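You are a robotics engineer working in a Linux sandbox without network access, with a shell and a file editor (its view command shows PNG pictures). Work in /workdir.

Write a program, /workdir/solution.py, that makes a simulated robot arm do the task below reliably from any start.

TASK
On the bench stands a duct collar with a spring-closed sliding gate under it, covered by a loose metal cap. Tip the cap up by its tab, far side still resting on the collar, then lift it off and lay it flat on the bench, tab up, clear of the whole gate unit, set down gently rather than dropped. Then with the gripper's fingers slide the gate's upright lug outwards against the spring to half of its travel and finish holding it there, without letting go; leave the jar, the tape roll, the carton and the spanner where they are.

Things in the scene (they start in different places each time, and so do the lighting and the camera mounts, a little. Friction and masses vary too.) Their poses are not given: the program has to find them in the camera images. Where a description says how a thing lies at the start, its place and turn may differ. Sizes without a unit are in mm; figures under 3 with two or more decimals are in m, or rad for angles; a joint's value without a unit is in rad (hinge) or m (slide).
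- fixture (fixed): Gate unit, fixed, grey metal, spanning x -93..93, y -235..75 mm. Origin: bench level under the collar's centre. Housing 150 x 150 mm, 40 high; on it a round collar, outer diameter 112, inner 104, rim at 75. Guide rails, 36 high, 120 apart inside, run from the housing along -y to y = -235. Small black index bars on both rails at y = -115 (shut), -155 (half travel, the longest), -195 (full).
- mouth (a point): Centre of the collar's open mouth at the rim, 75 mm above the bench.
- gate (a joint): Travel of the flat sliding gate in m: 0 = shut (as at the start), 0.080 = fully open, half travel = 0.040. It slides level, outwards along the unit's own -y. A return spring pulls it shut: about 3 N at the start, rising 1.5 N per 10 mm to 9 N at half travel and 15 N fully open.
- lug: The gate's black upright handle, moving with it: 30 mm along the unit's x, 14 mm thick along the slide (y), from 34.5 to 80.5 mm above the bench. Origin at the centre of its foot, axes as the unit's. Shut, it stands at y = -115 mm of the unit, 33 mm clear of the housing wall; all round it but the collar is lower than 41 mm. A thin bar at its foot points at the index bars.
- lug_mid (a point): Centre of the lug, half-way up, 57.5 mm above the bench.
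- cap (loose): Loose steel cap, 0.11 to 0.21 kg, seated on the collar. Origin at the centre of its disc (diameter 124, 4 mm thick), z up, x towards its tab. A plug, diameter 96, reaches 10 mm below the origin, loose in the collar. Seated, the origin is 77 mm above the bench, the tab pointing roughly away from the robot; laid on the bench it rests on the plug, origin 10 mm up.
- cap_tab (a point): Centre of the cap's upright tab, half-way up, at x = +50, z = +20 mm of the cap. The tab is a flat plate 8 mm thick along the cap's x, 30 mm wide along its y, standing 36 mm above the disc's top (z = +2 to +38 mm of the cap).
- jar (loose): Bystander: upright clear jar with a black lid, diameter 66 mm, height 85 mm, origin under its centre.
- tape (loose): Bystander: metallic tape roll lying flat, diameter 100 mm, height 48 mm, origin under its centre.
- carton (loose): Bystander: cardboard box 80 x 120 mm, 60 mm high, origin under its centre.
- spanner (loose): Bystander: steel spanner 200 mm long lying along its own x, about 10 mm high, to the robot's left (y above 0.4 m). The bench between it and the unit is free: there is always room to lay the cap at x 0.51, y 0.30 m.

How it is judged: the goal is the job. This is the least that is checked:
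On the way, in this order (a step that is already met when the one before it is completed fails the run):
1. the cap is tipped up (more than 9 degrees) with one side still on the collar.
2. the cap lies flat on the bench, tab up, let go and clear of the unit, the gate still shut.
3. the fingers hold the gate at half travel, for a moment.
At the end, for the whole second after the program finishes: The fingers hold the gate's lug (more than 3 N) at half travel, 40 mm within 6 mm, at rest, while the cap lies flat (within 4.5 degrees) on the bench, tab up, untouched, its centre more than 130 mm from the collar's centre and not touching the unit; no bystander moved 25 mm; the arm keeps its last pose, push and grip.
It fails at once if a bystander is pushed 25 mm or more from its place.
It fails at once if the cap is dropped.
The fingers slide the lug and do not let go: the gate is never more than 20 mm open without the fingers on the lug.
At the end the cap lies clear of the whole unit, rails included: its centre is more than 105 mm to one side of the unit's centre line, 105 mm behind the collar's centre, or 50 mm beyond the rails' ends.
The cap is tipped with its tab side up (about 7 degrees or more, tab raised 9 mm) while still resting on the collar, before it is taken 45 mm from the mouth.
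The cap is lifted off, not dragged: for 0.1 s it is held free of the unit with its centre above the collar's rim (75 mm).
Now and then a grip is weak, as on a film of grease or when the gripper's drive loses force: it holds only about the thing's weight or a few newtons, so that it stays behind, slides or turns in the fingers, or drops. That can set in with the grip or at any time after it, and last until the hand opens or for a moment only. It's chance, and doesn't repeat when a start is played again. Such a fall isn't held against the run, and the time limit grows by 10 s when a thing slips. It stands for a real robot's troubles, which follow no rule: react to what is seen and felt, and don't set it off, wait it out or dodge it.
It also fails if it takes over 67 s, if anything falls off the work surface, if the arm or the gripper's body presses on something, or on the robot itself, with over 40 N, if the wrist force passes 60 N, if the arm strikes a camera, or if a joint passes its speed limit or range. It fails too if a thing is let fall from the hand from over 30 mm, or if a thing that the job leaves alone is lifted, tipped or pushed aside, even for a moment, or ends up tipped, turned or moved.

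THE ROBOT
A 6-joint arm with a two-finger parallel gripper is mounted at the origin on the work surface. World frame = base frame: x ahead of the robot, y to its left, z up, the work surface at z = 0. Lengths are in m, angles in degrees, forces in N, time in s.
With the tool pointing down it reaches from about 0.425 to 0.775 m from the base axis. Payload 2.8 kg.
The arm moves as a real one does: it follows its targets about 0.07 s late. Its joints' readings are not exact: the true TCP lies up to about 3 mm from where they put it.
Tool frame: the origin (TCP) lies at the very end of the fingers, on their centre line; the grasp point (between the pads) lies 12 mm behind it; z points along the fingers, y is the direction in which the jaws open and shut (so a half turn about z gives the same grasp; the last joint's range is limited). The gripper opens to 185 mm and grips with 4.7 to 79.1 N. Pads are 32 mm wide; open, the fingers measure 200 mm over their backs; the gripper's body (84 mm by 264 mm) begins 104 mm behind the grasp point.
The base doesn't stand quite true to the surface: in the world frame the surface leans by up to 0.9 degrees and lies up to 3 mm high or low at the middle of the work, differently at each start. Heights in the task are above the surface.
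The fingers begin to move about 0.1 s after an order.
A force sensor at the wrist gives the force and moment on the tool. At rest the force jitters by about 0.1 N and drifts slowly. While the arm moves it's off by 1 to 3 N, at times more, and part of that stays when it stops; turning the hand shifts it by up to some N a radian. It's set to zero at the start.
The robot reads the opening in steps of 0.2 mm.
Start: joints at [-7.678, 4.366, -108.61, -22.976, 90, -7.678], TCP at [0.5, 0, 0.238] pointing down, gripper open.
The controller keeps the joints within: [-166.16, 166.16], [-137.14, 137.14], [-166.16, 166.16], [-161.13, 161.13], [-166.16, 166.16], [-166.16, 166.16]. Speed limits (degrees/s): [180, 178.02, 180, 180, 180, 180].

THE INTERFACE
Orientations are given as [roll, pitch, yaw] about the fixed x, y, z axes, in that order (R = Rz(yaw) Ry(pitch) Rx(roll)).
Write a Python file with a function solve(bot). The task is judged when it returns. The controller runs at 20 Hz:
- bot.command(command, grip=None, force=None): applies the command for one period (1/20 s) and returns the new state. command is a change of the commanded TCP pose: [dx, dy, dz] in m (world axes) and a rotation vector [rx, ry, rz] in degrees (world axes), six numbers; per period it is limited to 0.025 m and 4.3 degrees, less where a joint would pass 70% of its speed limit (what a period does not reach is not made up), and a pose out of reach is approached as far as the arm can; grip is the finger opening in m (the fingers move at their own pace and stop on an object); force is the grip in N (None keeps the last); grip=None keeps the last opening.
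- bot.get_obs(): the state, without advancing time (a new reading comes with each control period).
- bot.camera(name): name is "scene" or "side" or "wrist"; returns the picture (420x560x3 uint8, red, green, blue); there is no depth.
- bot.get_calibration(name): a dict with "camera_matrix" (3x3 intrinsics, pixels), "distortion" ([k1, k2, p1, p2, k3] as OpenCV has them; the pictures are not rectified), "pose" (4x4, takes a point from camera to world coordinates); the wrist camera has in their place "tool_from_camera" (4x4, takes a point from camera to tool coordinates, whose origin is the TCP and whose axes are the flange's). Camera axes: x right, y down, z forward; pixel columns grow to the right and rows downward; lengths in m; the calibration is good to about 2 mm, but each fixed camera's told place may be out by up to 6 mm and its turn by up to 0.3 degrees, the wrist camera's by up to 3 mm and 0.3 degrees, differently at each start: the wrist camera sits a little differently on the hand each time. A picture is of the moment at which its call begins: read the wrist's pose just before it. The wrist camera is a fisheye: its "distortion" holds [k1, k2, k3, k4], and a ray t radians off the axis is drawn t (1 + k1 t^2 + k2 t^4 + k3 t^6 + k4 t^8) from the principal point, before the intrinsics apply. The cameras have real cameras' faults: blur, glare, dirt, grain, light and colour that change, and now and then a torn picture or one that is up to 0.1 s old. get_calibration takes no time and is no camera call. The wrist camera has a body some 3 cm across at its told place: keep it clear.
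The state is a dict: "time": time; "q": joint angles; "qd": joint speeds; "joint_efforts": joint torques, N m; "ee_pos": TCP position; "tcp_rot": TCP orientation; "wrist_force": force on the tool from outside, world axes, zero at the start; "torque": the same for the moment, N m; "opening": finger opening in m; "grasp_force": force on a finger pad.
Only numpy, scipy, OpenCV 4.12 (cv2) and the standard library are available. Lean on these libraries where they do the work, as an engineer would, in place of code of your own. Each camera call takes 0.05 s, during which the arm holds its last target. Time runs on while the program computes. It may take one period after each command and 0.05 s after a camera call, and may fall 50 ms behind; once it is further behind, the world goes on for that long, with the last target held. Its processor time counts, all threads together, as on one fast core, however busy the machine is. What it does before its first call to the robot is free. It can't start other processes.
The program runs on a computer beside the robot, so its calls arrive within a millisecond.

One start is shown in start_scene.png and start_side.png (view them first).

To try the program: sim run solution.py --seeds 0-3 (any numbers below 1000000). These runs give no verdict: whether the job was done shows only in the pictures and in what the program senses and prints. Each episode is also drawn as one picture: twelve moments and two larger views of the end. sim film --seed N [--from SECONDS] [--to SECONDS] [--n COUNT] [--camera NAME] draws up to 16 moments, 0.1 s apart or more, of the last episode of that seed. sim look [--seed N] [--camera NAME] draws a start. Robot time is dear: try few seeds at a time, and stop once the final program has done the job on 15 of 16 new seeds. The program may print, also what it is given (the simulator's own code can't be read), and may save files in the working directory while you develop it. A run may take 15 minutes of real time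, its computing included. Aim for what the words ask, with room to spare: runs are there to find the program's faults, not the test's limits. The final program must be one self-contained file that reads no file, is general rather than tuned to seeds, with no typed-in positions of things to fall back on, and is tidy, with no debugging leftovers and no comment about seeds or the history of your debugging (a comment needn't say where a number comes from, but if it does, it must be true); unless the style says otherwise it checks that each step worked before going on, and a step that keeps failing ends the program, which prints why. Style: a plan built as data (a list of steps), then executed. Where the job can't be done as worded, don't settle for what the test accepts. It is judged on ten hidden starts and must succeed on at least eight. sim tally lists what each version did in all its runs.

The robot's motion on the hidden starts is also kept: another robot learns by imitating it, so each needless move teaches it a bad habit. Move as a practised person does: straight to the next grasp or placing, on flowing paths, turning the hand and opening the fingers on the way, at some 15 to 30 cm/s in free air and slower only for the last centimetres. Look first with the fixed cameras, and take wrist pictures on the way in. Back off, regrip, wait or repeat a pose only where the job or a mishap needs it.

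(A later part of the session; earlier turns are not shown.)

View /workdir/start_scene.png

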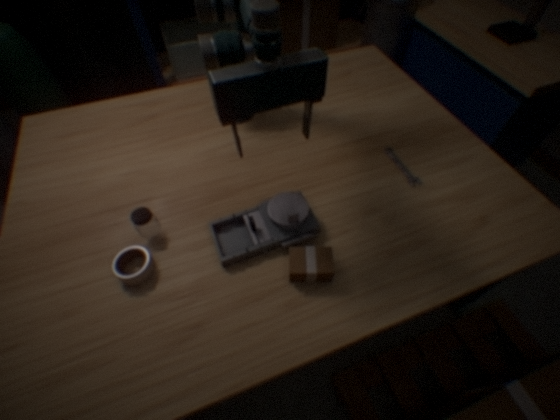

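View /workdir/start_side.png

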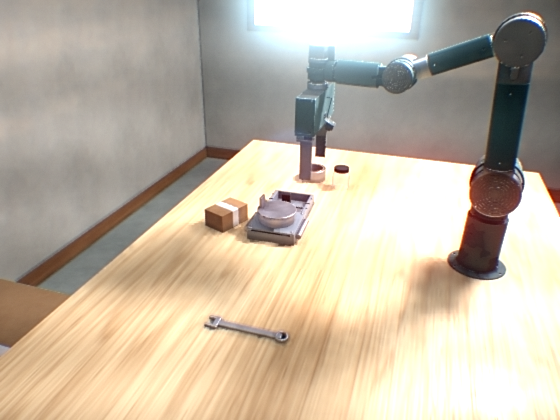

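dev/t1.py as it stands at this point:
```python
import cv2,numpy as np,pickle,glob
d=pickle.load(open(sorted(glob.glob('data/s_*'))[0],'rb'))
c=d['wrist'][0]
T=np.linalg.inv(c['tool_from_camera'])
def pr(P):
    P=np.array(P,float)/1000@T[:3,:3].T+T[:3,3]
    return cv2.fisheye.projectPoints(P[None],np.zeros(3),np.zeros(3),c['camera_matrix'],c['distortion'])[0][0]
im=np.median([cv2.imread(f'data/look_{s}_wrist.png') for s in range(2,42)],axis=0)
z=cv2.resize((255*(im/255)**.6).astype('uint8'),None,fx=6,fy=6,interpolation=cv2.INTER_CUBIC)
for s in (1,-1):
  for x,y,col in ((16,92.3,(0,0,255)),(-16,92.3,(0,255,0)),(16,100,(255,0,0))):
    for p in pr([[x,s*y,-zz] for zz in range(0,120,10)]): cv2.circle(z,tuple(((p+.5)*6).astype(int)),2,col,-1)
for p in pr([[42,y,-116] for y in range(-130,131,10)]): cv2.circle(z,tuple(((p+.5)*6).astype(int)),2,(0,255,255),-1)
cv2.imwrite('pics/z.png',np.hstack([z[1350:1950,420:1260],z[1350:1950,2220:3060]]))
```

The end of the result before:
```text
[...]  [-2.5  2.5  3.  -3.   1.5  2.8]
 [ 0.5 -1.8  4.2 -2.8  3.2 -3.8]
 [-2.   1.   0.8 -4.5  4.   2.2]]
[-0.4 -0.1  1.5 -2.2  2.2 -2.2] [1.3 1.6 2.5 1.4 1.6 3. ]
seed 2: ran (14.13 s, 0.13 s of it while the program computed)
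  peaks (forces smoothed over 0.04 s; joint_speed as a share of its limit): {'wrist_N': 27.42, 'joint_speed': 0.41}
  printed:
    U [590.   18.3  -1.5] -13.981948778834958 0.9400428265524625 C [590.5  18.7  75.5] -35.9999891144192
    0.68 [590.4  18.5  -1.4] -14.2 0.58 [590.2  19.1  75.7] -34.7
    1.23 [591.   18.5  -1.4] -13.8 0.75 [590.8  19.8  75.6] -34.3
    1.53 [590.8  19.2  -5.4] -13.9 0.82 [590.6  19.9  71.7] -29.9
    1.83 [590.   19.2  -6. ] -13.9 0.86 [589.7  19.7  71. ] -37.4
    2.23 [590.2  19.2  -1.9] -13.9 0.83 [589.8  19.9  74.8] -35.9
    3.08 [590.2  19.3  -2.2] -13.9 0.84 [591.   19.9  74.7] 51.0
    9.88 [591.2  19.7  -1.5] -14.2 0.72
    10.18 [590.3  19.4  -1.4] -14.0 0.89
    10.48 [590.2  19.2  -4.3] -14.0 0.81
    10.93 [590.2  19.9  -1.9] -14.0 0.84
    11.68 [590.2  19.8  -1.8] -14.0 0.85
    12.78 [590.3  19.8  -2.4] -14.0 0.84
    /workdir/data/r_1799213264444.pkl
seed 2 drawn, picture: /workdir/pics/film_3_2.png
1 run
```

View /workdir/pics/film_3_2.png

```bash
cd /workdir; cat > dev/show.py <<'E'
import sys,pickle,glob,numpy as np,cv2
np.set_printoptions(precision=1,suppress=True,linewidth=200,floatmode='fixed')
f=sorted(glob.glob('data/r_*'))[int(sys.argv[1])] if len(sys.argv[1])<5 else sys.argv[1]
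d=pickle.load(open(f,'rb')); t0,t1=float(sys.argv[2]),float(sys.argv[3]); k=int(sys.argv[4]) if len(sys.argv)>4 else 1
c=d['log'][0][2]['ee_pos'].copy(); M=dict(d['marks'])
for i,(cmd,g,o) in enumerate(d['log']):
    if cmd: c+=cmd[:3]
    if t0<=o['time']<=t1 and i%k==0: print('%.2f'%o['time'],o['ee_pos']*1e3,'err',(c-o['ee_pos'])*1e3,'rot',o['tcp_rot'],'F',o['wrist_force'],'T',o['torque']*100,'op %.1f g %.1f'%(o['opening']*1e3,o['grasp_force']),M.get(o['time'],''))
ims=[]
for n,o,im in d['pics']:
    im=im[...,::-1].copy(); cv2.putText(im,'%s %.2f'%(n,o['time']),(5,410),0,.7,(0,255,255)); ims.append(im)
while len(ims)%4: ims.append(ims[0]*0)
cv2.imwrite('pics/z.png',np.vstack([np.hstack(ims[i:i+4]) for i in range(0,len(ims),4)]))
E
python3 dev/show.py -1 0 14
```

View /workdir/pics/z.png

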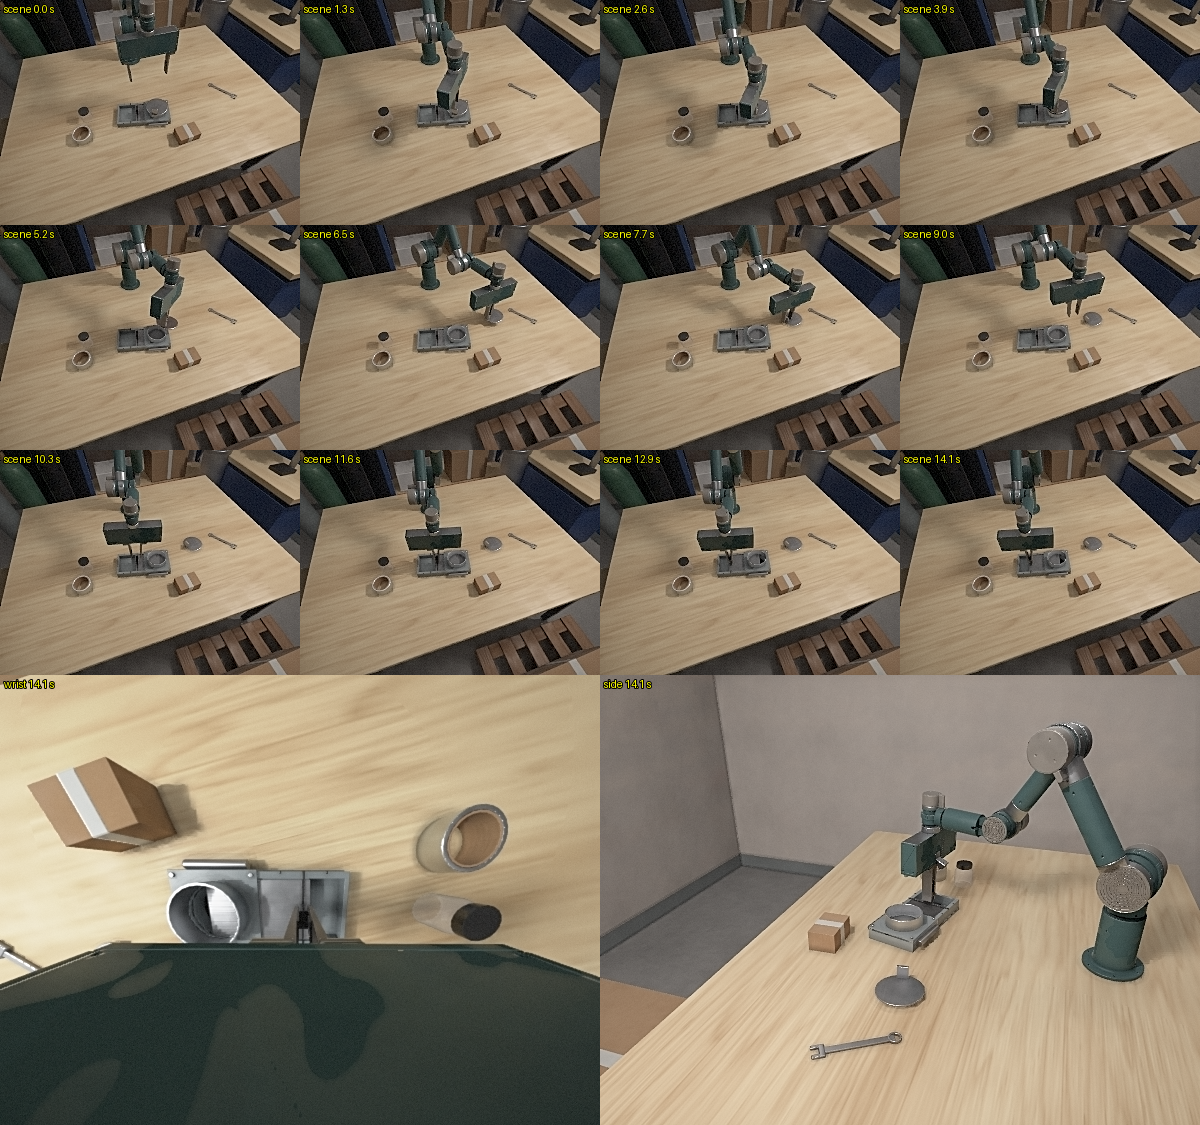

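```text
0.00 [499.5   0.1 237.7] err [0.0 0.0 0.0] rot [-180.0    0.1    0.0] F [0.0 0.0 0.0] T [-0.0  0.1  0.1] op 184.6 g 0.0 
0.33 [499.5   0.1 237.7] err [ 0.3 -0.0 -0.2] rot [-180.0    0.1   -0.0] F [ 0.1 -0.1 -0.1] T [-0.5  0.8  1.0] op 184.6 g 0.0 
0.38 [499.5   0.1 237.7] err [ 1.8 -0.1 -1.2] rot [-180.0    0.1    0.1] F [-0.2 -0.1 -0.0] T [ 1.3  1.3 -2.1] op 184.6 g 0.0 
0.43 [499.9   0.1 237.5] err [ 4.8 -0.4 -3.2] rot [-180.0    0.1    0.7] F [-1.5 -0.0  0.0] T [ 1.4 13.9 -1.9] op 180.5 g 0.0 
0.48 [502.4  -0.3 236.4] err [ 8.0 -0.5 -5.9] rot [180.0  -0.0   1.9] F [-1.5  0.5  0.8] T [ 2.1 14.4 -4.4] op 173.0 g 0.0 
0.53 [507.4  -1.0 233.9] err [10.7 -0.5 -8.4] rot [180.0  -0.1   4.0] F [-1.3  0.1  1.3] T [ 3.5 14.5 -2.1] op 164.2 g 0.0 
0.58 [514.4  -1.9 229.8] err [ 12.5  -0.2 -10.0] rot [180.0  -0.1   6.9] F [-0.4  0.3  1.2] T [ 0.9  9.4 -1.2] op 155.0 g 0.0 
0.63 [522.8  -2.9 224.1] err [ 13.2   0.0 -10.3] rot [180.0  -0.1  10.3] F [-1.3  0.8  0.4] T [-0.7  4.1 -0.6] op 145.7 g 0.0 
0.68 [531.7  -3.8 217.6] err [13.5  0.2 -9.8] rot [180.0  -0.0  13.9] F [0.3 0.2 0.7] T [-0.4  0.6  1.2] op 136.3 g 0.0 
0.78 [543.8  -5.1 206.0] err [10.5  0.7 -4.3] rot [-179.8    0.3   18.6] F [-1.4 -0.4 -0.9] T [ 0.6 11.2 -5.3] op 117.6 g 0.0 
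0.83 [549.8  -5.5 203.1] err [13.6  0.4 -7.3] rot [-179.9    0.2   21.6] F [-1.9 -0.2  1.1] T [ 1.1 16.5 -1.9] op 108.1 g 0.0 
0.88 [558.7  -6.2 199.2] err [13.8  0.4 -9.4] rot [-180.0    0.0   25.2] F [ 0.3 -0.1  1.8] T [0.8 6.6 0.3] op 98.7 g 0.0 
0.93 [568.1  -7.1 193.7] err [13.5  0.4 -9.8] rot [180.0  -0.0  28.9] F [-0.4 -0.3  0.6] T [ 1.2 -1.3  0.2] op 89.4 g 0.0 
0.98 [577.3  -7.9 187.3] err [13.5  0.5 -9.4] rot [-180.0    0.0   32.6] F [-0.3  0.4  1.2] T [ 0.9 -1.3  0.5] op 80.0 g 0.0 
1.03 [586.3  -8.7 180.7] err [13.6  0.6 -8.9] rot [-179.9    0.1   36.3] F [0.2 0.2 0.3] T [1.4 0.2 0.6] op 70.5 g 0.0 
1.08 [595.3  -9.5 174.4] err [13.5  0.6 -8.4] rot [-179.9    0.1   40.1] F [ 0.3 -0.4 -0.3] T [ 0.2 -0.3  0.2] op 61.1 g 0.0 
1.13 [604.2 -10.2 168.4] err [12.7  0.7 -7.9] rot [-179.9    0.1   43.7] F [ 0.4 -0.4  0.6] T [-0.2 -4.9  0.2] op 52.0 g 0.0 
1.18 [612.6 -11.0 162.7] err [10.8  0.9 -7.2] rot [-179.9    0.1   47.1] F [-0.0 -0.4 -0.7] T [-0.3 -7.3  0.7] op 47.5 g 0.0 
1.23 [619.8 -11.6 157.4] err [ 7.9  1.2 -6.6] rot [-179.9    0.1   49.8] F [ 0.7 -0.1 -0.1] T [ -0.5 -12.1   2.9] op 45.8 g 0.0 
1.33 [626.4 -12.3 149.3] err [ 3.7  1.7 -3.1] rot [-179.7    0.1   52.4] F [ 0.0 -0.1 -1.6] T [-1.4  2.2 -1.3] op 45.1 g 0.0 
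1.38 [628.4 -12.3 147.6] err [ 2.4  1.6 -6.2] rot [-179.9    0.0   53.2] F [-0.2  0.2 -0.3] T [0.1 4.2 0.9] op 45.1 g 0.0 
1.43 [631.1 -12.3 145.6] err [-0.2  1.6 -9.1] rot [179.8  -0.1  53.6] F [ 0.2  0.2 -0.5] T [ 0.9  2.7 -0.0] op 45.1 g 0.0 
1.48 [633.5 -12.3 142.9] err [ -2.6   1.6 -11.4] rot [179.6  -0.2  53.8] F [1.1 0.2 0.7] T [ 0.1 -6.2  1.0] op 45.1 g 0.0 
1.53 [634.1 -12.1 138.2] err [ -3.2   1.4 -11.7] rot [179.5  -0.3  53.9] F [0.7 0.6 0.1] T [ 0.1 -1.8 -0.1] op 45.1 g 0.0 
1.63 [631.8 -11.4 127.8] err [-0.8  0.8 -6.3] rot [179.9  -0.1  53.9] F [-0.8  0.3 -1.5] T [1.1 9.7 0.2] op 45.1 g 0.0 
1.68 [632.4 -11.4 125.1] err [-1.4  0.7 -8.6] rot [179.8  -0.1  54.0] F [-0.1  0.3  0.7] T [1.8 2.2 0.7] op 45.1 g 0.0 
1.73 [633.0 -11.3 121.2] err [-2.0  0.7 -9.7] rot [179.7  -0.2  54.0] F [0.2 0.4 0.8] T [ 0.2 -2.0  0.6] op 45.1 g 0.0 
1.78 [632.7 -11.2 115.8] err [-1.8  0.6 -9.3] rot [179.7  -0.2  54.0] F [ 0.2  0.7 -0.0] T [1.4 0.2 0.3] op 45.1 g 0.0 
1.83 [632.2 -11.1 109.9] err [-1.2  0.4 -8.4] rot [179.8  -0.1  54.0] F [ 0.5  0.4 -0.5] T [0.4 2.3 1.2] op 45.1 g 0.0 
1.93 [630.5 -10.8 100.4] err [ 0.5  0.2 -3.7] rot [-179.9    0.1   54.0] F [-1.2  0.6 -1.4] T [ 2.2 10.1  0.3] op 45.1 g 0.0 
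1.98 [631.5 -11.0  98.4] err [-0.5  0.3 -5.9] rot [179.9  -0.0  54.0] F [-0.0  0.7  0.8] T [ 0.1 -1.7  1.0] op 45.1 g 0.0 
2.03 [632.2 -11.1  95.4] err [-1.2  0.4 -6.0] rot [179.8  -0.1  54.0] F [0.4 0.5 0.6] T [ 0.2 -2.0 -0.4] op 45.1 g 0.0 
2.08 [631.8 -11.0  91.6] err [-0.9  0.4 -4.1] rot [179.9  -0.1  54.0] F [ 0.2  0.4 -0.4] T [-0.0 -0.6  0.6] op 45.1 g 0.0 
2.13 [631.1 -10.9  88.3] err [-0.2  0.3 -1.6] rot [-180.0    0.0   54.0] F [-0.1  0.7 -1.0] T [1.0 1.0 0.6] op 45.1 g 0.0 
2.18 [630.7 -10.9  86.5] err [0.2 0.2 0.0] rot [-179.9    0.0   54.0] F [ 0.1  0.7 -0.8] T [0.9 2.6 1.0] op 45.1 g 0.0 
2.23 [630.8 -10.9  86.2] err [0.1 0.2 0.3] rot [-179.9    0.0   54.0] F [-0.1  0.6 -0.4] T [1.0 0.3 1.2] op 45.1 g 0.0 close
2.33 [631.0 -10.8  86.4] err [-0.1  0.1  0.1] rot [-180.0   -0.0   54.0] F [-0.3  0.5  0.4] T [0.9 1.3 0.3] op 45.1 g 0.0 
2.38 [631.0 -10.8  86.4] err [-0.1  0.1  0.1] rot [-180.0   -0.0   54.0] F [-0.2  0.5  0.2] T [-0.1 -0.8  0.8] op 45.1 g 0.0 
2.43 [631.0 -10.8  86.4] err [-0.1  0.1  0.1] rot [-180.0   -0.0   54.0] F [-0.2  0.5  0.2] T [0.3 0.7 0.3] op 41.0 g 0.0 
2.48 [631.0 -10.8  86.4] err [-0.1  0.1  0.1] rot [-180.0   -0.0   54.0] F [-0.2  0.6  0.2] T [0.6 0.8 1.3] op 33.3 g 0.0 
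2.53 [631.0 -10.8  86.4] err [-0.1  0.1  0.1] rot [-180.0   -0.0   54.0] F [-0.2  0.6  0.2] T [ 0.7  1.7 -0.0] op 24.7 g 0.0 
2.58 [631.0 -10.8  86.4] err [-0.1  0.1  0.1] rot [-180.0   -0.0   54.0] F [-0.3  0.4  0.2] T [1.1 0.2 1.4] op 15.5 g 0.0 
2.63 [631.1 -10.6  86.4] err [-0.2 -0.0  0.1] rot [-180.0   -0.1   54.0] F [ 3.1  3.7 -0.5] T [110.7 -98.6 -52.2] op 7.9 g 24.0 
2.68 [631.1 -10.4  86.4] err [-0.1 -0.2  0.1] rot [-179.9   -0.1   54.0] F [-0.3  0.0 -0.7] T [-11.9  -3.1   1.0] op 7.9 g 25.0 
2.73 [631.1 -10.3  86.4] err [-0.1 -0.3  0.2] rot [-179.9   -0.1   54.0] F [ 0.1  0.4 -0.7] T [-6.6 -3.9  0.3] op 7.9 g 25.0 
2.78 [631.1 -10.3  86.4] err [-0.1 -0.4  0.1] rot [-179.9   -0.1   54.0] F [ 0.1  0.3 -0.7] T [-9.0 -1.4  0.3] op 7.9 g 25.0 
2.83 [631.1 -10.3  86.4] err [-0.2 -0.4  0.1] rot [-179.9   -0.1   54.0] F [ 0.0  0.4 -0.6] T [-7.4 -1.7  2.4] op 7.9 g 25.0 
2.88 [631.1 -10.3  86.4] err [-0.1 -0.4  0.1] rot [-179.9   -0.1   54.0] F [ 0.1  0.5 -0.5] T [-7.7 -3.2  0.5] op 7.9 g 25.0 
2.93 [631.1 -10.3  86.4] err [-0.1 -0.4  0.1] rot [-179.9   -0.1   54.0] F [ 0.0  0.3 -0.7] T [-8.6 -2.9  0.6] op 7.9 g 25.0 
2.98 [631.1 -10.3  86.4] err [-0.1 -0.4  0.1] rot [-179.9   -0.1   54.0] F [-0.1  0.2 -0.6] T [-7.8 -1.3  2.3] op 7.9 g 25.0 
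3.03 [631.1 -10.3  86.4] err [-0.2 -0.4  0.1] rot [-179.9   -0.1   54.0] F [-0.0  0.3 -0.6] T [-8.0  0.1  1.6] op 7.9 g 25.0 
3.08 [631.1 -10.3  86.4] err [-0.1 -0.4  0.1] rot [-179.9   -0.1   54.0] F [ 0.1  0.3 -0.5] T [-7.9 -0.2  2.0] op 7.9 g 25.0 tip
3.18 [631.1 -10.3  86.4] err [-0.2 -0.4  0.2] rot [-179.9   -0.1   54.0] F [ 0.1  0.4 -0.6] T [-8.1 -2.6  0.5] op 7.9 g 25.0 
3.23 [631.1 -10.3  86.4] err [-0.2 -0.4  0.4] rot [-179.9   -0.1   54.0] F [-0.3  0.1 -1.5] T [-5.8  1.5  0.9] op 7.9 g 25.0 
3.28 [631.7 -10.1  87.2] err [-0.9 -0.4  0.3] rot [179.9  -0.1  54.0] F [ 0.5  0.0 -1.8] T [-6.7 -5.7  1.5] op 7.9 g 25.0 
3.33 [632.4 -10.1  88.3] err [-1.7 -0.4  0.1] rot [179.5  -0.2  54.1] F [ 0.8  0.1 -1.3] T [-2.2 -9.2  0.4] op 7.9 g 25.0 
3.38 [632.6 -10.3  89.6] err [-2.1 -0.0  0.2] rot [179.0  -0.2  54.2] F [ 0.5 -0.1 -1.3] T [-6.3 -6.0  1.6] op 7.9 g 25.0 
3.43 [632.3 -10.3  90.8] err [-2.0  0.0  0.6] rot [178.3  -0.2  54.1] F [ 0.2  0.4 -1.6] T [-1.6 -2.1  1.3] op 7.9 g 25.0 
3.48 [631.9 -10.0  92.2] err [-1.8 -0.0  0.8] rot [177.5  -0.2  54.1] F [ 0.0  0.4 -1.4] T [-0.5  1.5 -1.4] op 7.9 g 25.0 
3.53 [631.4  -9.7  93.8] err [-1.6 -0.1  0.9] rot [176.7  -0.2  54.2] F [ 0.6  0.5 -1.4] T [ 2.4  3.9 -0.3] op 7.9 g 25.0 
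3.58 [631.1  -9.4  95.3] err [-1.5 -0.3  0.9] rot [175.8  -0.2  54.2] F [ 0.2  0.4 -1.1] T [3.2 6.8 1.3] op 7.9 g 25.0 
3.63 [630.7  -9.1  97.0] err [-1.4 -0.3  0.9] rot [174.9  -0.2  54.2] F [-0.0  0.4 -1.3] T [5.8 9.1 0.1] op 7.9 g 25.0 
3.68 [630.4  -8.9  98.6] err [-1.5 -0.3  0.8] rot [174.0  -0.2  54.2] F [-0.2 -0.2 -1.1] T [ 7.3 11.3 -0.5] op 7.9 g 25.0 
3.73 [630.1  -8.6 100.2] err [-1.5 -0.3  0.8] rot [173.2  -0.2  54.2] F [-0.2  0.2 -1.4] T [ 9.0 12.3  0.4] op 7.9 g 25.0 
3.78 [629.8  -8.4 101.8] err [-1.5 -0.3  0.8] rot [172.3  -0.2  54.2] F [-0.4  0.9 -1.1] T [10.3 15.6  0.3] op 7.9 g 25.0 
3.83 [629.5  -8.1 103.4] err [-1.5 -0.3  0.8] rot [171.4  -0.2  54.2] F [-0.3  0.7 -1.1] T [12.4 17.8  0.5] op 7.9 g 25.0 
3.88 [629.1  -7.8 105.0] err [-1.6 -0.3  0.8] rot [170.5  -0.2  54.2] F [-0.1  0.7 -1.1] T [12.9 20.2  0.3] op 7.9 g 25.0 
3.93 [628.7  -7.6 106.6] err [-1.6 -0.3  0.8] rot [169.6  -0.2  54.2] F [ 0.3  0.7 -1.2] T [15.3 22.1  1.4] op 7.9 g 25.0 
3.98 [628.3  -7.2 108.1] err [-1.6 -0.3  0.7] rot [168.7  -0.2  54.2] F [ 0.4  0.9 -1.5] T [17.2 24.9  0.8] op 7.9 g 25.0 
4.03 [627.9  -6.9 109.7] err [-1.6 -0.3  0.7] rot [167.9  -0.2  54.2] F [ 0.6  0.2 -1.7] T [18.1 26.7 -0.1] op 7.9 g 25.0 
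4.08 [627.4  -6.6 111.1] err [-1.5 -0.4  0.6] rot [167.0  -0.2  54.2] F [ 0.2  0.2 -1.2] T [18.9 28.4  1.4] op 7.9 g 25.0 
4.13 [626.8  -6.2 112.3] err [-1.2 -0.6  0.4] rot [166.3  -0.1  54.2] F [-0.5  0.5 -1.1] T [22.8 31.5 -0.3] op 7.9 g 25.0 
4.18 [626.2  -5.8 113.0] err [-0.8 -0.8  0.2] rot [165.7  -0.1  54.2] F [-1.0  0.9 -0.9] T [23.8 34.2  0.9] op 7.9 g 25.0 
4.23 [625.8  -5.6 113.5] err [-0.5 -1.0 -0.0] rot [165.4  -0.1  54.2] F [-0.7  0.9 -1.1] T [25.4 35.1  0.6] op 7.9 g 25.0 
4.28 [625.6  -5.6 113.8] err [-0.3 -0.9 -0.3] rot [165.2  -0.1  54.2] F [-0.0  0.9 -1.2] T [26.0 36.1  0.5] op 7.9 g 25.0 
4.33 [625.7  -5.8 114.2] err [-0.4 -0.7 -0.7] rot [165.0  -0.1  54.2] F [ 0.3  0.6 -1.4] T [23.7 34.8  2.3] op 7.9 g 25.0 lift
4.53 [625.9  -6.1 114.5] err [-0.6 -0.4 -0.8] rot [165.0  -0.1  54.1] F [ 0.2  0.7 -1.1] T [23.4 33.9  1.1] op 7.9 g 25.0 
4.58 [625.9  -6.1 114.5] err [-0.6 -0.4  0.0] rot [165.0  -0.1  54.1] F [ 0.2  0.7 -1.6] T [23.5 37.2  2.3] op 7.9 g 25.0 
4.63 [626.0  -6.2 115.2] err [-0.8 -0.4  1.2] rot [164.9  -0.1  54.1] F [ 0.1  0.5 -2.1] T [25.9 36.2 -0.2] op 7.9 g 25.0 
4.68 [625.9  -6.2 116.5] err [-0.6 -0.3  3.0] rot [164.9  -0.1  54.1] F [ 0.3  0.2 -1.1] T [23.7 28.0  1.3] op 7.9 g 25.0 
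4.73 [624.6  -6.1 117.8] err [ 0.7 -0.4  5.9] rot [165.1   0.0  54.1] F [ 0.5  0.4 -1.7] T [23.4 34.6  1.0] op 7.9 g 25.0 
4.78 [623.4  -6.1 120.5] err [ 1.7 -0.0  7.8] rot [165.2   0.1  54.1] F [-0.3  0.6 -2.9] T [26.6 41.5  0.7] op 7.9 g 25.0 
4.83 [623.3  -6.0 125.2] err [1.1 1.8 7.1] rot [165.2   0.1  53.9] F [ 0.4  0.2 -1.8] T [18.8 35.5  0.3] op 7.9 g 25.0 
4.88 [623.4  -5.3 130.5] err [-0.9  5.4  4.3] rot [165.2  -0.0  53.5] F [ 1.0 -1.5 -0.2] T [ 4.9 27.2 -0.6] op 7.9 g 25.0 
4.93 [622.6  -2.4 134.8] err [-3.1  9.6  1.2] rot [165.2  -0.2  52.8] F [ 0.2 -1.6 -0.3] T [-0.3 22.3 -2.6] op 7.9 g 25.0 
4.98 [620.4   3.4 137.1] err [-4.9 13.4 -1.4] rot [165.5  -0.4  51.6] F [ 0.5 -1.9 -1.4] T [-0.7 22.5 -2.1] op 7.9 g 25.0 
5.03 [617.0  12.0 137.5] err [-6.1 15.9 -2.9] rot [166.0  -0.6  50.0] F [-0.5 -1.0 -1.6] T [ 7.3 26.8 -1.2] op 7.9 g 25.0 
5.08 [613.0  22.7 137.2] err [-6.9 16.7 -3.8] rot [166.6  -0.8  48.2] F [ 0.5 -0.2 -2.1] T [14.9 25.8  1.0] op 7.9 g 25.0 
5.13 [608.7  34.1 136.2] err [-7.4 16.7 -4.2] rot [167.2  -1.0  46.3] F [-0.1 -0.3 -1.4] T [20.9 23.8  1.3] op 7.9 g 25.0 
5.18 [604.0  45.5 135.0] err [-7.5 16.8 -4.3] rot [167.8  -1.1  44.3] F [ 0.1  0.1 -2.0] T [22.7 23.7 -0.3] op 7.9 g 25.0 
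5.23 [599.1  57.0 133.5] err [-7.3 16.8 -4.1] rot [168.4  -1.2  42.4] F [ 0.4  0.6 -1.7] T [19.0 21.9  0.1] op 7.9 g 25.0 
5.28 [593.9  68.7 131.8] err [-6.9 16.6 -3.7] rot [169.1  -1.3  40.4] F [ 0.3  0.5 -1.2] T [19.0 19.4  0.8] op 7.9 g 25.0 
5.33 [588.4  80.2 129.9] err [-6.3 16.5 -3.0] rot [169.9  -1.4  38.4] F [-0.1  0.5 -2.1] T [18.9 22.0  1.7] op 7.9 g 25.0 
5.38 [583.2  91.6 128.1] err [-5.8 16.5 -2.5] rot [170.6  -1.4  36.4] F [-0.3  0.9 -2.5] T [18.8 21.7  0.0] op 7.9 g 25.0 
5.43 [578.3 103.1 126.7] err [-5.7 16.5 -2.4] rot [171.3  -1.5  34.4] F [-0.3  0.7 -1.3] T [15.9 17.3 -0.7] op 7.9 g 25.0 
5.48 [573.6 114.6 125.4] err [-5.8 16.5 -2.4] rot [171.9  -1.5  32.3] F [-0.4  0.9 -1.6] T [14.3 14.1  1.0] op 7.9 g 25.0 
5.53 [568.9 126.1 124.2] err [-5.9 16.5 -2.5] rot [172.6  -1.5  30.3] F [-0.8  0.4 -1.1] T [13.2 12.3  0.3] op 7.9 g 25.0 
5.58 [564.2 137.5 122.9] err [-6.0 16.5 -2.5] rot [173.3  -1.5  28.3] F [-1.1  1.2 -0.8] T [12.6 11.3  0.8] op 7.9 g 25.0 
5.63 [559.4 149.0 121.6] err [-6.1 16.6 -2.5] rot [174.0  -1.5  26.3] F [-0.2  0.5 -1.3] T [ 9.5 10.4  0.4] op 7.9 g 25.0 
5.68 [554.7 160.4 120.4] err [-6.1 16.6 -2.6] rot [174.7  -1.4  24.3] F [ 0.8 -0.1 -1.8] T [7.3 8.7 0.7] op 7.9 g 25.0 
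5.73 [549.9 171.9 119.1] err [-6.1 16.6 -2.5] rot [175.3  -1.3  22.3] F [ 0.7 -0.6 -1.4] T [ 7.7  6.0 -0.1] op 7.9 g 25.0 
5.78 [545.2 183.4 118.0] err [-6.2 16.6 -2.8] rot [176.0  -1.3  20.3] F [ 0.1  0.2 -1.1] T [ 3.9  6.1 -0.4] op 7.9 g 25.0 
5.83 [540.6 194.8 117.3] err [-6.4 16.6 -3.3] rot [176.7  -1.2  18.3] F [ 0.4  0.6 -1.6] T [4.5 5.2 1.1] op 7.9 g 25.0 
5.88 [536.1 206.4 116.8] err [-6.6 16.3 -4.2] rot [177.4  -1.1  16.3] F [ 0.6 -1.1 -1.6] T [ 3.0  6.2 -0.0] op 7.9 g 25.0 
5.93 [531.7 217.7 116.6] err [-6.5 15.1 -5.4] rot [178.0  -1.1  14.3] F [-0.6 -0.9 -1.8] T [ 4.6  5.0 -0.3] op 7.9 g 25.0 
5.98 [527.7 228.4 116.0] err [-5.9 12.7 -6.9] rot [178.6  -1.0  12.6] F [-0.1  1.0 -1.1] T [10.5  6.3  0.2] op 7.9 g 25.0 
6.03 [524.1 237.4 114.4] err [-4.6  9.2 -8.8] rot [179.1  -0.8  11.1] F [-0.7  2.2  1.3] T [17.8  1.4 -0.8] op 7.9 g 25.0 
6.08 [520.9 243.7 111.2] err [ -2.6   5.7 -10.6] rot [179.5  -0.6  10.1] F [-2.4  1.2 -2.2] T [ 8.5 24.9  0.6] op 7.9 g 25.0 
6.13 [521.0 248.2 108.4] err [ -3.1   2.3 -14.1] rot [179.7  -0.7   9.5] F [-0.4  1.2 -0.1] T [11.8  5.3 -0.9] op 7.9 g 25.0 
6.18 [521.8 250.4 103.8] err [ -4.0   0.2 -16.8] rot [179.9  -0.9   9.2] F [0.1 1.5 0.3] T [ 6.9 -1.7 -1.0] op 7.9 g 25.0 
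6.23 [522.0 250.7  96.9] err [ -4.1  -0.1 -17.4] rot [179.9  -0.9   9.1] F [ 0.3  0.1 -0.5] T [-1.4 -0.0 -0.2] op 7.9 g 25.0 
6.28 [521.5 250.6  88.8] err [ -3.7   0.0 -16.8] rot [179.9  -0.8   9.0] F [-0.1 -0.2 -1.3] T [-3.0  1.6 -0.4] op 7.9 g 25.0 
6.33 [521.0 250.4  80.5] err [ -3.2   0.2 -16.0] rot [179.8  -0.7   9.0] F [ 0.0  0.4 -1.8] T [-4.8  2.8 -0.7] op 7.9 g 25.0 
6.38 [520.8 250.4  72.6] err [ -3.0   0.3 -15.6] rot [179.8  -0.6   9.0] F [-0.3  0.2 -2.0] T [-5.6  3.6 -0.4] op 7.9 g 25.0 
6.43 [520.8 250.3  64.9] err [ -3.0   0.3 -15.2] rot [179.8  -0.6   9.0] F [ 0.3 -0.0 -1.6] T [-4.4  1.1  0.6] op 7.9 g 25.0 down
6.48 [520.8 250.3  57.4] err [ -3.0   0.3 -14.5] rot [179.8  -0.6   9.0] F [ 0.3  0.5 -1.2] T [-5.9  1.3  0.1] op 7.9 g 25.0 
6.53 [520.7 250.3  50.3] err [ -2.9   0.3 -12.8] rot [179.8  -0.5   9.0] F [ 1.4 -0.3 -1.8] T [-5.1 -0.5  0.3] op 7.9 g 25.0 
6.58 [520.4 250.2  43.9] err [ -2.6   0.4 -10.4] rot [179.8  -0.4   9.0] F [ 0.5 -0.3 -2.6] T [-5.7 -0.1  0.7] op 7.9 g 25.0 
6.63 [520.0 250.1  38.9] err [-2.2  0.5 -7.8] rot [179.8  -0.4   9.0] F [-0.3 -0.6 -2.4] T [-8.2 -0.6  0.5] op 7.9 g 25.0 
6.68 [519.7 250.3  35.4] err [-1.9  0.3 -5.8] rot [179.8  -0.3   9.0] F [ 0.0  0.0 -2.8] T [-5.7  0.7 -0.3] op 7.9 g 25.0 
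6.73 [519.5 250.4  33.1] err [-1.7  0.2 -4.6] rot [179.9  -0.3   9.0] F [ 0.5  0.0 -2.2] T [-5.8  1.0 -0.1] op 7.9 g 25.0 
6.78 [519.5 250.6  31.8] err [-1.7  0.0 -4.3] rot [179.9  -0.3   9.0] F [ 0.3 -0.2 -1.7] T [-5.4  1.6 -1.3] op 7.9 g 25.0 
6.83 [519.6 250.7  30.8] err [-1.8 -0.1 -4.3] rot [179.9  -0.3   9.0] F [ 0.3 -0.0 -1.1] T [-6.9  0.1  0.3] op 7.9 g 25.0 
6.88 [519.6 250.8  29.8] err [-1.8 -0.2 -4.3] rot [180.0  -0.3   9.0] F [ 0.5  0.0 -0.9] T [-5.1  1.4  0.0] op 7.9 g 25.0 
6.93 [519.4 250.8  28.5] err [-1.6 -0.2 -4.0] rot [180.0  -0.3   9.0] F [ 0.1 -0.0 -0.9] T [-5.2  0.7  0.9] op 7.9 g 25.0 
6.98 [519.2 250.8  27.1] err [-1.4 -0.2 -3.6] rot [180.0  -0.3   9.0] F [ 0.2 -0.2 -1.0] T [-5.4  0.4  0.2] op 7.9 g 25.0 
7.03 [518.9 250.7  25.7] err [-1.1 -0.1 -3.2] rot [180.0  -0.2   9.0] F [-0.1  0.1 -1.3] T [-5.4 -0.4  0.0] op 7.9 g 25.0 
7.08 [518.7 250.7  24.4] err [-0.9 -0.1 -2.9] rot [180.0  -0.2   9.0] F [-0.2  0.0 -1.3] T [-5.2 -0.5  1.2] op 7.9 g 25.0 
7.13 [518.6 250.7  23.1] err [-0.7 -0.1 -2.6] rot [180.0  -0.2   9.0] F [ 0.3 -0.0 -1.3] T [-5.6 -1.0  0.3] op 7.9 g 25.0 
7.18 [518.6 250.7  22.1] err [-0.8 -0.1 -2.6] rot [180.0  -0.2   9.0] F [-0.4 -1.5  3.2] T [-8.9 22.8  6.7] op 7.9 g 25.0 
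7.23 [519.2 250.9  21.7] err [-1.3 -0.3 -2.2] rot [-180.0   -0.3    9.0] F [-3.0 -2.0 14.1] T [-28.0 112.6  14.8] op 7.9 g 25.1 
7.28 [519.4 251.1  21.7] err [-1.6 -0.5 -2.2] rot [-180.0   -0.3    9.0] F [-3.8 -2.4 12.1] T [-32.8 122.3  17.3] op 7.9 g 25.0 
7.33 [519.4 251.1  21.7] err [-1.6 -0.5 -2.2] rot [-180.0   -0.3    9.0] F [-3.2 -2.2 11.4] T [-29.0 112.5  16.1] op 7.9 g 25.0 open
7.38 [519.4 251.1  21.6] err [-1.6 -0.5 -2.1] rot [-180.0   -0.3    9.0] F [-3.1 -2.3 11.4] T [-28.6 114.3  16.7] op 7.9 g 25.0 
7.43 [519.4 251.1  21.7] err [-1.6 -0.5 -2.2] rot [-180.0   -0.3    9.0] F [-3.3 -2.3 11.4] T [-27.9 112.6  17.7] op 7.9 g 25.0 
7.48 [519.2 251.0  21.4] err [-1.4 -0.4 -1.9] rot [-180.0   -0.3    9.0] F [0.2 0.1 0.9] T [ 0.9 -4.7 -0.9] op 12.0 g 0.0 
7.53 [519.0 251.0  21.1] err [-1.2 -0.4 -1.6] rot [-180.0   -0.3    9.0] F [ 0.2 -0.2  0.6] T [ 0.2 -1.8  0.1] op 19.6 g 0.0 
7.58 [518.9 250.9  20.9] err [-1.1 -0.3 -1.4] rot [-180.0   -0.2    9.0] F [0.0 0.0 0.3] T [-0.2 -0.4 -0.1] op 28.2 g 0.0 
7.63 [518.8 250.9  20.8] err [-1.0 -0.3 -1.3] rot [-180.0   -0.2    9.0] F [-0.2 -0.1  0.0] T [0.8 0.9 0.8] op 37.4 g 0.0 
7.68 [518.8 250.9  20.7] err [-1.0 -0.3 -0.9] rot [-180.0   -0.2    9.0] F [-0.2 -0.3  0.0] T [ 0.6  0.2 -1.3] op 42.3 g 0.0 
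7.73 [518.8 250.9  20.7] err [-1.0 -0.3  0.8] rot [-180.0   -0.2    9.0] F [-0.1 -0.1 -0.0] T [0.7 0.1 0.1] op 44.1 g 0.0 
7.78 [518.1 250.6  20.4] err [-0.2 -0.0  4.8] rot [180.0  -0.1   9.0] F [-0.3  0.1 -1.1] T [ 0.7 -2.7 -1.0] op 44.7 g 0.0 
7.83 [516.2 250.0  21.1] err [ 1.6  0.6 10.3] rot [179.9   0.3   9.0] F [ 0.0 -0.8 -2.0] T [-0.1 -0.7  0.9] op 44.9 g 0.0 
7.88 [514.4 249.3  24.8] err [ 3.5  1.3 15.1] rot [179.9   0.6   9.0] F [-0.2 -0.7 -1.6] T [ 0.5 -2.1  0.0] op 44.9 g 0.0 
7.93 [513.0 248.9  31.3] err [ 4.8  1.7 18.2] rot [179.8   0.7   9.0] F [-0.9 -0.6 -1.8] T [-0.8  4.3 -1.1] op 45.1 g 0.0 
7.98 [512.9 248.8  40.6] err [ 4.9  1.8 18.9] rot [179.8   0.7   9.0] F [-0.6  0.0 -0.5] T [ 0.2  2.7 -0.7] op 45.1 g 0.0 
8.03 [513.6 249.1  51.4] err [ 4.2  1.5 18.1] rot [179.9   0.6   9.0] F [-0.3  0.3  0.0] T [ 0.3 -0.8 -0.4] op 45.1 g 0.0 
8.08 [514.3 249.3  62.4] err [ 3.5  1.3 17.1] rot [179.9   0.5   9.0] F [-0.1  0.4  0.7] T [ 0.9 -2.3 -0.1] op 45.1 g 0.0 
8.13 [514.8 249.5  73.0] err [ 3.1  1.1 16.5] rot [179.9   0.4   9.0] F [0.1 0.1 0.5] T [ 1.2 -0.9  1.1] op 45.1 g 0.0 
8.18 [514.9 249.5  83.2] err [ 2.9  1.1 16.3] rot [179.9   0.4   9.0] F [ 0.1 -0.6  0.6] T [ 1.7 -0.8  0.9] op 45.1 g 0.0 
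8.23 [515.0 249.6  93.2] err [ 2.9  1.1 15.9] rot [179.9   0.4   9.0] F [-0.1  0.0  0.3] T [ 0.5 -0.8 -0.1] op 45.1 g 0.0 
8.33 [517.3 250.4 109.7] err [ 0.6 -0.2  7.8] rot [180.0  -0.1   9.0] F [1.4 0.3 2.6] T [  4.5 -14.2  -0.7] op 45.1 g 0.0 
8.38 [515.8 249.8 113.2] err [ 2.4 -1.7 10.5] rot [179.9   0.2   9.0] F [-0.0  0.3 -1.1] T [ 3.6  3.7 -0.5] op 45.1 g 0.0 
8.43 [515.0 248.7 118.1] err [ 3.7 -5.2  9.2] rot [179.9   0.3   8.9] F [-0.3  1.1 -0.7] T [14.1  7.2 -1.0] op 45.1 g 0.0 
8.48 [516.1 245.8 123.5] err [  3.6 -10.1   5.3] rot [179.9   0.2   8.6] F [0.1 1.7 1.0] T [20.5  4.9  0.2] op 45.1 g 0.0 
8.58 [520.7 236.7 130.3] err [  0.4 -11.3  -1.4] rot [-180.0   -0.3    8.0] F [0.0 2.3 0.4] T [25.5  2.7  0.1] op 45.1 g 0.0 
8.63 [522.1 229.7 130.5] err [  0.6 -16.3  -2.0] rot [-180.0   -0.2    7.6] F [0.8 2.3 0.8] T [24.9 -2.8  1.2] op 45.1 g 0.0 
8.68 [522.5 218.6 129.2] err [  1.7 -17.6  -1.0] rot [180.0   0.0   6.9] F [ 0.2  1.3 -0.3] T [10.1  2.9 -0.2] op 45.1 g 0.0 
8.73 [523.5 205.9 128.1] err [  2.3 -17.2  -0.1] rot [180.0   0.1   6.0] F [ 1.2 -0.2 -1.5] T [2.6 1.1 0.3] op 45.1 g 0.0 
8.78 [524.8 192.9 127.3] err [  2.6 -16.7   0.2] rot [180.0   0.2   5.1] F [-0.1 -0.5 -0.3] T [ 0.9 -0.8 -0.7] op 45.1 g 0.0 
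8.83 [526.5 180.2 127.0] err [  2.6 -16.3   0.3] rot [180.0   0.2   4.2] F [-0.5 -0.7  0.2] T [-1.0  0.2  1.2] op 45.1 g 0.0 
8.88 [528.2 167.6 126.7] err [  2.5 -16.1   0.2] rot [180.0   0.2   3.4] F [-0.3 -0.1 -0.2] T [ 0.2 -1.3  0.3] op 45.1 g 0.0 
8.93 [529.9 155.1 126.5] err [  2.4 -16.0   0.1] rot [180.0   0.2   2.5] F [-0.2  0.4 -0.3] T [ 0.6 -0.1  0.6] op 45.1 g 0.0 
8.98 [531.5 142.7 126.2] err [  2.3 -16.0   0.1] rot [180.0   0.2   1.7] F [-0.4 -0.4  0.3] T [-0.0 -0.1 -0.8] op 45.1 g 0.0 
9.03 [533.1 130.3 125.9] err [  2.3 -16.0   0.1] rot [180.0   0.2   0.9] F [-0.4  0.2 -0.3] T [ 1.6 -0.4 -0.2] op 45.1 g 0.0 
9.08 [534.7 117.9 125.6] err [  2.3 -16.0   0.1] rot [180.0   0.2   0.1] F [ 0.3 -0.5 -0.3] T [0.4 0.5 0.3] op 45.1 g 0.0 
9.13 [536.3 105.5 125.2] err [  2.3 -16.0   0.1] rot [180.0   0.2  -0.8] F [ 0.0 -0.8 -0.8] T [ 0.9 -0.5 -0.4] op 45.1 g 0.0 
9.18 [537.9  93.1 124.9] err [  2.3 -16.0   0.1] rot [180.0   0.2  -1.6] F [ 0.7  0.2 -0.8] T [-0.5 -0.2  0.2] op 45.1 g 0.0 
9.23 [539.5  80.7 124.6] err [  2.4 -16.0   0.1] rot [180.0   0.2  -2.4] F [ 0.7  0.7 -0.6] T [ 0.5 -1.8 -1.1] op 45.1 g 0.0 
9.28 [541.1  68.4 124.5] err [  2.3 -16.0  -0.1] rot [180.0   0.2  -3.3] F [ 0.2 -0.6 -0.3] T [ 0.0  0.1 -0.8] op 45.1 g 0.0 
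9.33 [542.7  56.0 124.6] err [  2.3 -16.1  -0.6] rot [180.0   0.1  -4.1] F [ 0.9 -0.2  0.2] T [ 0.4 -2.4  0.7] op 45.1 g 0.0 
9.38 [544.0  43.6 124.8] err [  2.6 -16.1  -1.0] rot [180.0   0.1  -4.9] F [-0.1 -0.3  0.5] T [ 0.2 -1.6 -0.5] op 45.1 g 0.0 
9.43 [544.9  31.3 124.5] err [  3.3 -16.2  -1.1] rot [180.0   0.1  -5.8] F [1.3 0.7 1.2] T [ 0.3 -3.0  1.1] op 45.1 g 0.0 
9.48 [545.4  19.1 123.6] err [  4.4 -16.3  -0.5] rot [180.0   0.2  -6.6] F [-0.5  0.1 -0.6] T [-0.9  4.1 -1.0] op 45.1 g 0.0 
9.53 [546.6   6.8 123.0] err [  4.8 -16.4  -0.3] rot [180.0   0.2  -7.4] F [ 0.0 -0.4 -0.6] T [-0.1  3.5 -1.3] op 45.1 g 0.0 
9.58 [548.4  -5.5 122.9] err [  4.6 -16.5  -0.4] rot [180.0   0.2  -8.2] F [ 0.5 -0.5 -0.7] T [ 0.5  0.7 -1.0] op 45.1 g 0.0 
9.63 [550.6 -17.9 123.0] err [  4.0 -16.5  -0.8] rot [180.0   0.1  -9.1] F [ 0.0 -1.1 -0.5] T [-0.1  1.1  0.6] op 45.1 g 0.0 
9.68 [552.8 -30.4 123.1] err [  3.4 -16.4  -1.3] rot [180.0  -0.1  -9.9] F [ 1.0 -0.8  0.0] T [ 0.0 -3.0  0.1] op 45.1 g 0.0 
9.73 [554.6 -42.7 122.9] err [  3.2 -16.4  -1.4] rot [180.0  -0.1 -10.7] F [ 0.3 -1.0 -0.3] T [-0.0  0.9 -0.1] op 45.1 g 0.0 
9.78 [556.2 -55.0 122.6] err [  3.1 -15.7  -1.6] rot [180.0  -0.1 -11.6] F [-0.5 -1.0 -0.1] T [-1.6  2.0 -0.2] op 45.1 g 0.0 
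9.83 [557.8 -66.7 122.2] err [  2.8 -13.6  -2.2] rot [180.0  -0.1 -12.3] F [ 0.5 -1.2 -0.3] T [-9.2  0.1  0.6] op 45.1 g 0.0 
9.88 [559.3 -77.2 121.5] err [  2.1 -10.1  -3.6] rot [180.0  -0.1 -13.1] F [ 0.4 -1.8  0.6] T [-15.3  -4.3  -0.0] op 45.1 g 0.0 
9.98 [560.0 -88.1 117.9] err [ 2.0 -3.1 -3.2] rot [180.0   0.1 -13.8] F [-0.1 -0.6  0.8] T [-2.9 -0.9  0.0] op 45.1 g 0.0 
10.03 [560.5 -90.2 115.8] err [ 1.7 -2.7 -5.4] rot [180.0   0.1 -13.9] F [-0.9  0.2  0.5] T [-1.7  6.0  0.1] op 45.1 g 0.0 
10.08 [562.5 -92.3 113.6] err [-0.3 -1.0 -8.0] rot [180.0  -0.2 -14.0] F [-0.4 -0.9  0.4] T [-4.6  2.4 -0.2] op 45.1 g 0.0 
10.13 [564.6 -93.4 110.4] err [-2.4  0.2 -9.8] rot [180.0  -0.4 -14.0] F [ 0.7 -1.3  1.3] T [-6.3 -6.8  0.2] op 45.1 g 0.0 
10.18 [565.1 -93.5 105.5] err [-2.9  0.3 -9.9] rot [180.0  -0.4 -14.0] F [-0.1 -0.8  0.4] T [-0.2 -1.8  0.4] op 45.1 g 0.0 
10.28 [563.1 -93.0  95.8] err [-0.9 -0.3 -5.2] rot [180.0  -0.0 -14.0] F [-0.7 -0.0 -1.3] T [1.2 9.4 1.0] op 45.1 g 0.0 
10.33 [563.9 -93.2  93.5] err [-1.7 -0.1 -7.9] rot [180.0  -0.2 -14.0] F [ 0.2 -0.3  0.9] T [-0.3  0.9  0.8] op 45.1 g 0.0 
10.38 [564.5 -93.4  89.8] err [-2.3  0.1 -9.2] rot [180.0  -0.4 -14.0] F [-0.1 -0.0  1.3] T [-1.5 -1.9  0.4] op 45.1 g 0.0 
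10.43 [564.3 -93.3  84.7] err [-2.1  0.1 -9.1] rot [180.0  -0.3 -14.0] F [-0.2 -0.4  0.6] T [-0.1  1.3  1.0] op 45.1 g 0.0 
10.48 [564.0 -93.2  79.2] err [-1.8 -0.0 -8.6] rot [180.0  -0.3 -14.0] F [-0.4 -0.2 -0.2] T [-0.5  1.2 -1.8] op 45.1 g 0.0 
10.58 [562.5 -92.8  70.2] err [-0.3 -0.5 -4.6] rot [180.0   0.0 -14.0] F [-0.5 -0.2 -1.3] T [2.3 7.0 1.0] op 45.1 g 0.0 
10.63 [563.6 -93.1  68.2] err [-1.4 -0.1 -7.4] rot [180.0  -0.2 -14.0] F [ 0.1 -0.2  0.5] T [ 0.1  0.1 -0.8] op 45.1 g 0.0 
10.68 [564.2 -93.3  64.7] err [-2.1  0.0 -8.1] rot [180.0  -0.3 -14.0] F [ 0.4 -0.0  0.7] T [-2.6 -2.3 -0.4] op 45.1 g 0.0 
10.73 [563.8 -93.2  59.8] err [-1.6 -0.1 -6.3] rot [180.0  -0.3 -14.0] F [-0.1 -0.2 -0.2] T [-0.6 -0.2 -1.0] op 45.1 g 0.0 
10.78 [562.9 -92.9  55.1] err [-0.7 -0.3 -3.5] rot [180.0  -0.1 -14.0] F [-0.2 -0.3 -0.8] T [-0.8  1.6  0.4] op 45.1 g 0.0 
10.83 [562.2 -92.7  51.8] err [ 0.0 -0.5 -1.0] rot [180.0   0.0 -14.0] F [-0.5 -0.7 -1.0] T [0.2 1.7 0.2] op 45.1 g 0.0 
10.88 [561.9 -92.6  50.3] err [ 0.3 -0.6  0.3] rot [180.0   0.1 -14.0] F [-0.5 -0.5 -1.0] T [0.9 1.1 0.2] op 45.1 g 0.0 
10.93 [562.2 -92.8  50.3] err [ 0.0 -0.4  0.3] rot [180.0   0.0 -14.0] F [-0.2 -0.5 -0.2] T [-1.0  0.3 -0.2] op 45.1 g 0.0 close
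11.03 [562.4 -92.9  50.5] err [-0.2 -0.3  0.2] rot [179.9  -0.0 -14.0] F [ 0.1 -0.6 -0.1] T [-1.0  0.9  0.2] op 45.1 g 0.0 
11.08 [562.4 -92.9  50.5] err [-0.2 -0.3  0.2] rot [179.9  -0.0 -14.0] F [ 0.0 -0.5  0.0] T [-0.2  0.3  1.0] op 45.1 g 0.0 
11.13 [562.4 -93.0  50.4] err [-0.2 -0.3  0.2] rot [179.9  -0.0 -14.0] F [ 0.1 -0.5 -0.1] T [0.3 1.2 0.1] op 41.0 g 0.0 
11.18 [562.4 -93.0  50.5] err [-0.2 -0.3  0.2] rot [179.9  -0.0 -14.0] F [ 0.1 -0.5  0.0] T [ 0.3 -0.7  0.7] op 33.5 g 0.0 
11.23 [562.3 -93.0  50.5] err [-0.1 -0.2  0.2] rot [179.9  -0.0 -14.0] F [-0.1 -0.3 -0.0] T [ 0.0 -0.6  0.2] op 24.7 g 0.0 
11.28 [562.4 -92.8  50.4] err [-0.2 -0.4  0.2] rot [180.0  -0.0 -14.0] F [0.7 4.2 0.2] T [141.5 -29.7   4.9] op 15.5 g 3.2 
11.33 [562.4 -92.8  50.4] err [-0.2 -0.4  0.2] rot [180.0  -0.0 -13.9] F [ 1.1  2.0 -0.9] T [100.9 -40.4  17.9] op 13.8 g 40.0 
11.38 [562.4 -92.8  50.5] err [-0.2 -0.4  0.2] rot [180.0  -0.0 -13.9] F [ 1.3  2.6 -0.7] T [120.1 -43.4  17.1] op 13.8 g 40.0 
11.43 [562.4 -92.8  50.5] err [-0.2 -0.5  0.2] rot [180.0  -0.0 -13.9] F [ 1.3  2.9 -0.7] T [120.1 -43.9  17.6] op 13.8 g 40.0 
11.48 [562.4 -92.8  50.5] err [-0.2 -0.4  0.2] rot [180.0  -0.0 -13.9] F [ 1.4  2.7 -0.7] T [120.3 -42.3  17.1] op 13.8 g 40.0 
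11.53 [562.4 -92.8  50.5] err [-0.2 -0.4  0.2] rot [180.0  -0.0 -13.9] F [ 1.3  2.6 -0.8] T [120.4 -42.4  16.9] op 13.8 g 40.0 
11.58 [562.4 -92.8  50.4] err [-0.2 -0.4  0.2] rot [180.0  -0.0 -13.9] F [ 1.5  2.5 -0.8] T [120.5 -43.3  16.9] op 13.8 g 40.0 
11.63 [562.4 -92.8  50.5] err [-0.2 -0.5  0.2] rot [180.0  -0.0 -13.9] F [ 2.6  2.3 -3.5] T [112.5 -76.8  17.6] op 13.8 g 40.0 
11.68 [562.4 -92.8  50.5] err [-0.2 -0.4  0.1] rot [180.0  -0.0 -13.9] F [ 4.4  1.7 -7.1] T [ 101.7 -119.2   16.8] op 13.8 g 40.0 slide
11.78 [562.4 -92.8  50.5] err [-0.2 -0.6  0.1] rot [180.0  -0.0 -13.9] F [ 5.7  1.6 -9.2] T [  95.8 -146.5   17.3] op 13.8 g 40.0 
11.83 [562.4 -92.8  50.5] err [-0.3 -1.0  0.1] rot [180.0  -0.0 -13.9] F [ 5.6  1.5 -9.2] T [  95.5 -146.7   17.7] op 13.8 g 40.0 
11.88 [562.3 -92.9  50.5] err [-0.6 -2.0  0.1] rot [180.0  -0.0 -13.9] F [ 4.9  2.4 -8.6] T [ 112.2 -129.5   16.4] op 13.8 g 40.0 
11.93 [562.2 -93.7  50.5] err [-0.9 -3.1  0.2] rot [180.0  -0.0 -13.9] F [ 1.5  3.9 -6.2] T [138.9 -45.8   9.9] op 13.8 g 40.0 
11.98 [561.8 -95.1  50.5] err [-1.1 -4.1  0.1] rot [180.0  -0.0 -13.9] F [  6.6   3.3 -11.2] T [ 117.5 -177.1    3.9] op 13.8 g 40.0 
12.03 [561.3 -97.3  50.5] err [-1.3 -4.7  0.2] rot [180.0   0.0 -13.9] F [  8.9   2.7 -13.4] T [ 113.5 -227.7    4.2] op 13.8 g 40.0 
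12.08 [ 560.6 -100.0   50.4] err [-1.3 -4.9  0.2] rot [180.0   0.0 -13.9] F [  9.8   3.2 -13.7] T [ 115.4 -253.6    5.0] op 13.8 g 40.0 
12.13 [ 559.9 -102.9   50.4] err [-1.3 -4.9  0.2] rot [180.0   0.0 -13.9] F [ 10.6   3.3 -15.6] T [ 119.1 -270.9    4.8] op 13.8 g 40.0 
12.18 [ 559.2 -105.8   50.4] err [-1.3 -4.9  0.3] rot [180.0   0.0 -13.9] F [ 11.7   3.5 -15.4] T [ 124.0 -292.5    5.3] op 13.8 g 40.0 
12.23 [ 558.5 -108.7   50.3] err [-1.4 -4.9  0.3] rot [180.0   0.0 -13.9] F [ 13.0   3.2 -16.2] T [ 129.1 -316.3    4.9] op 13.8 g 40.0 
12.28 [ 557.8 -111.6   50.3] err [-1.4 -4.9  0.3] rot [180.0   0.0 -13.9] F [ 13.0   3.3 -16.8] T [ 131.0 -334.8    3.0] op 13.8 g 40.0 
12.33 [ 557.2 -114.3   50.3] err [-1.5 -5.2  0.4] rot [-180.0    0.0  -13.9] F [ 13.9   4.2 -17.3] T [ 139.9 -346.0    3.0] op 13.8 g 40.0 
12.38 [ 556.5 -117.0   50.3] err [-1.5 -5.3  0.4] rot [-180.0    0.0  -13.9] F [ 14.2   4.5 -18.1] T [ 142.3 -367.1    0.5] op 13.8 g 39.9 
12.43 [ 555.8 -119.8   50.2] err [-1.6 -5.4  0.4] rot [-179.9    0.0  -13.9] F [ 14.9   4.6 -18.7] T [ 146.2 -381.1    0.5] op 13.8 g 39.9 
12.48 [ 555.2 -122.4   50.2] err [-1.6 -5.3  0.5] rot [-179.9    0.0  -13.9] F [ 15.8   4.3 -19.5] T [ 147.4 -398.2   -0.9] op 13.8 g 39.9 
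12.53 [ 554.6 -125.0   50.2] err [-1.5 -4.8  0.5] rot [-179.9    0.0  -13.9] F [ 16.2   4.7 -20.1] T [ 150.5 -407.9   -0.7] op 13.8 g 39.9 
12.58 [ 554.0 -127.1   50.1] err [-1.3 -4.0  0.5] rot [-179.9    0.0  -13.9] F [ 16.4   4.6 -20.3] T [ 152.7 -414.7   -0.0] op 13.8 g 39.9 
12.63 [ 553.7 -128.6   50.1] err [-1.1 -3.2  0.5] rot [-179.9    0.0  -13.9] F [ 16.6   4.5 -20.2] T [ 151.4 -421.3    2.2] op 13.8 g 39.9 
12.68 [ 553.5 -129.5   50.1] err [-0.9 -2.6  0.5] rot [-179.9    0.0  -13.9] F [ 16.8   4.9 -20.2] T [ 152.4 -426.3    3.0] op 13.8 g 39.9 
12.73 [ 553.4 -129.8   50.1] err [-0.9 -2.2  0.5] rot [-179.9    0.0  -13.9] F [ 17.1   5.0 -20.6] T [ 153.0 -429.0    0.3] op 13.8 g 39.9 
12.78 [ 553.4 -129.8   50.1] err [-0.8 -2.2  0.5] rot [-179.9    0.0  -13.9] F [ 17.1   5.1 -20.6] T [ 149.9 -428.8   -1.6] op 13.8 g 39.9
```

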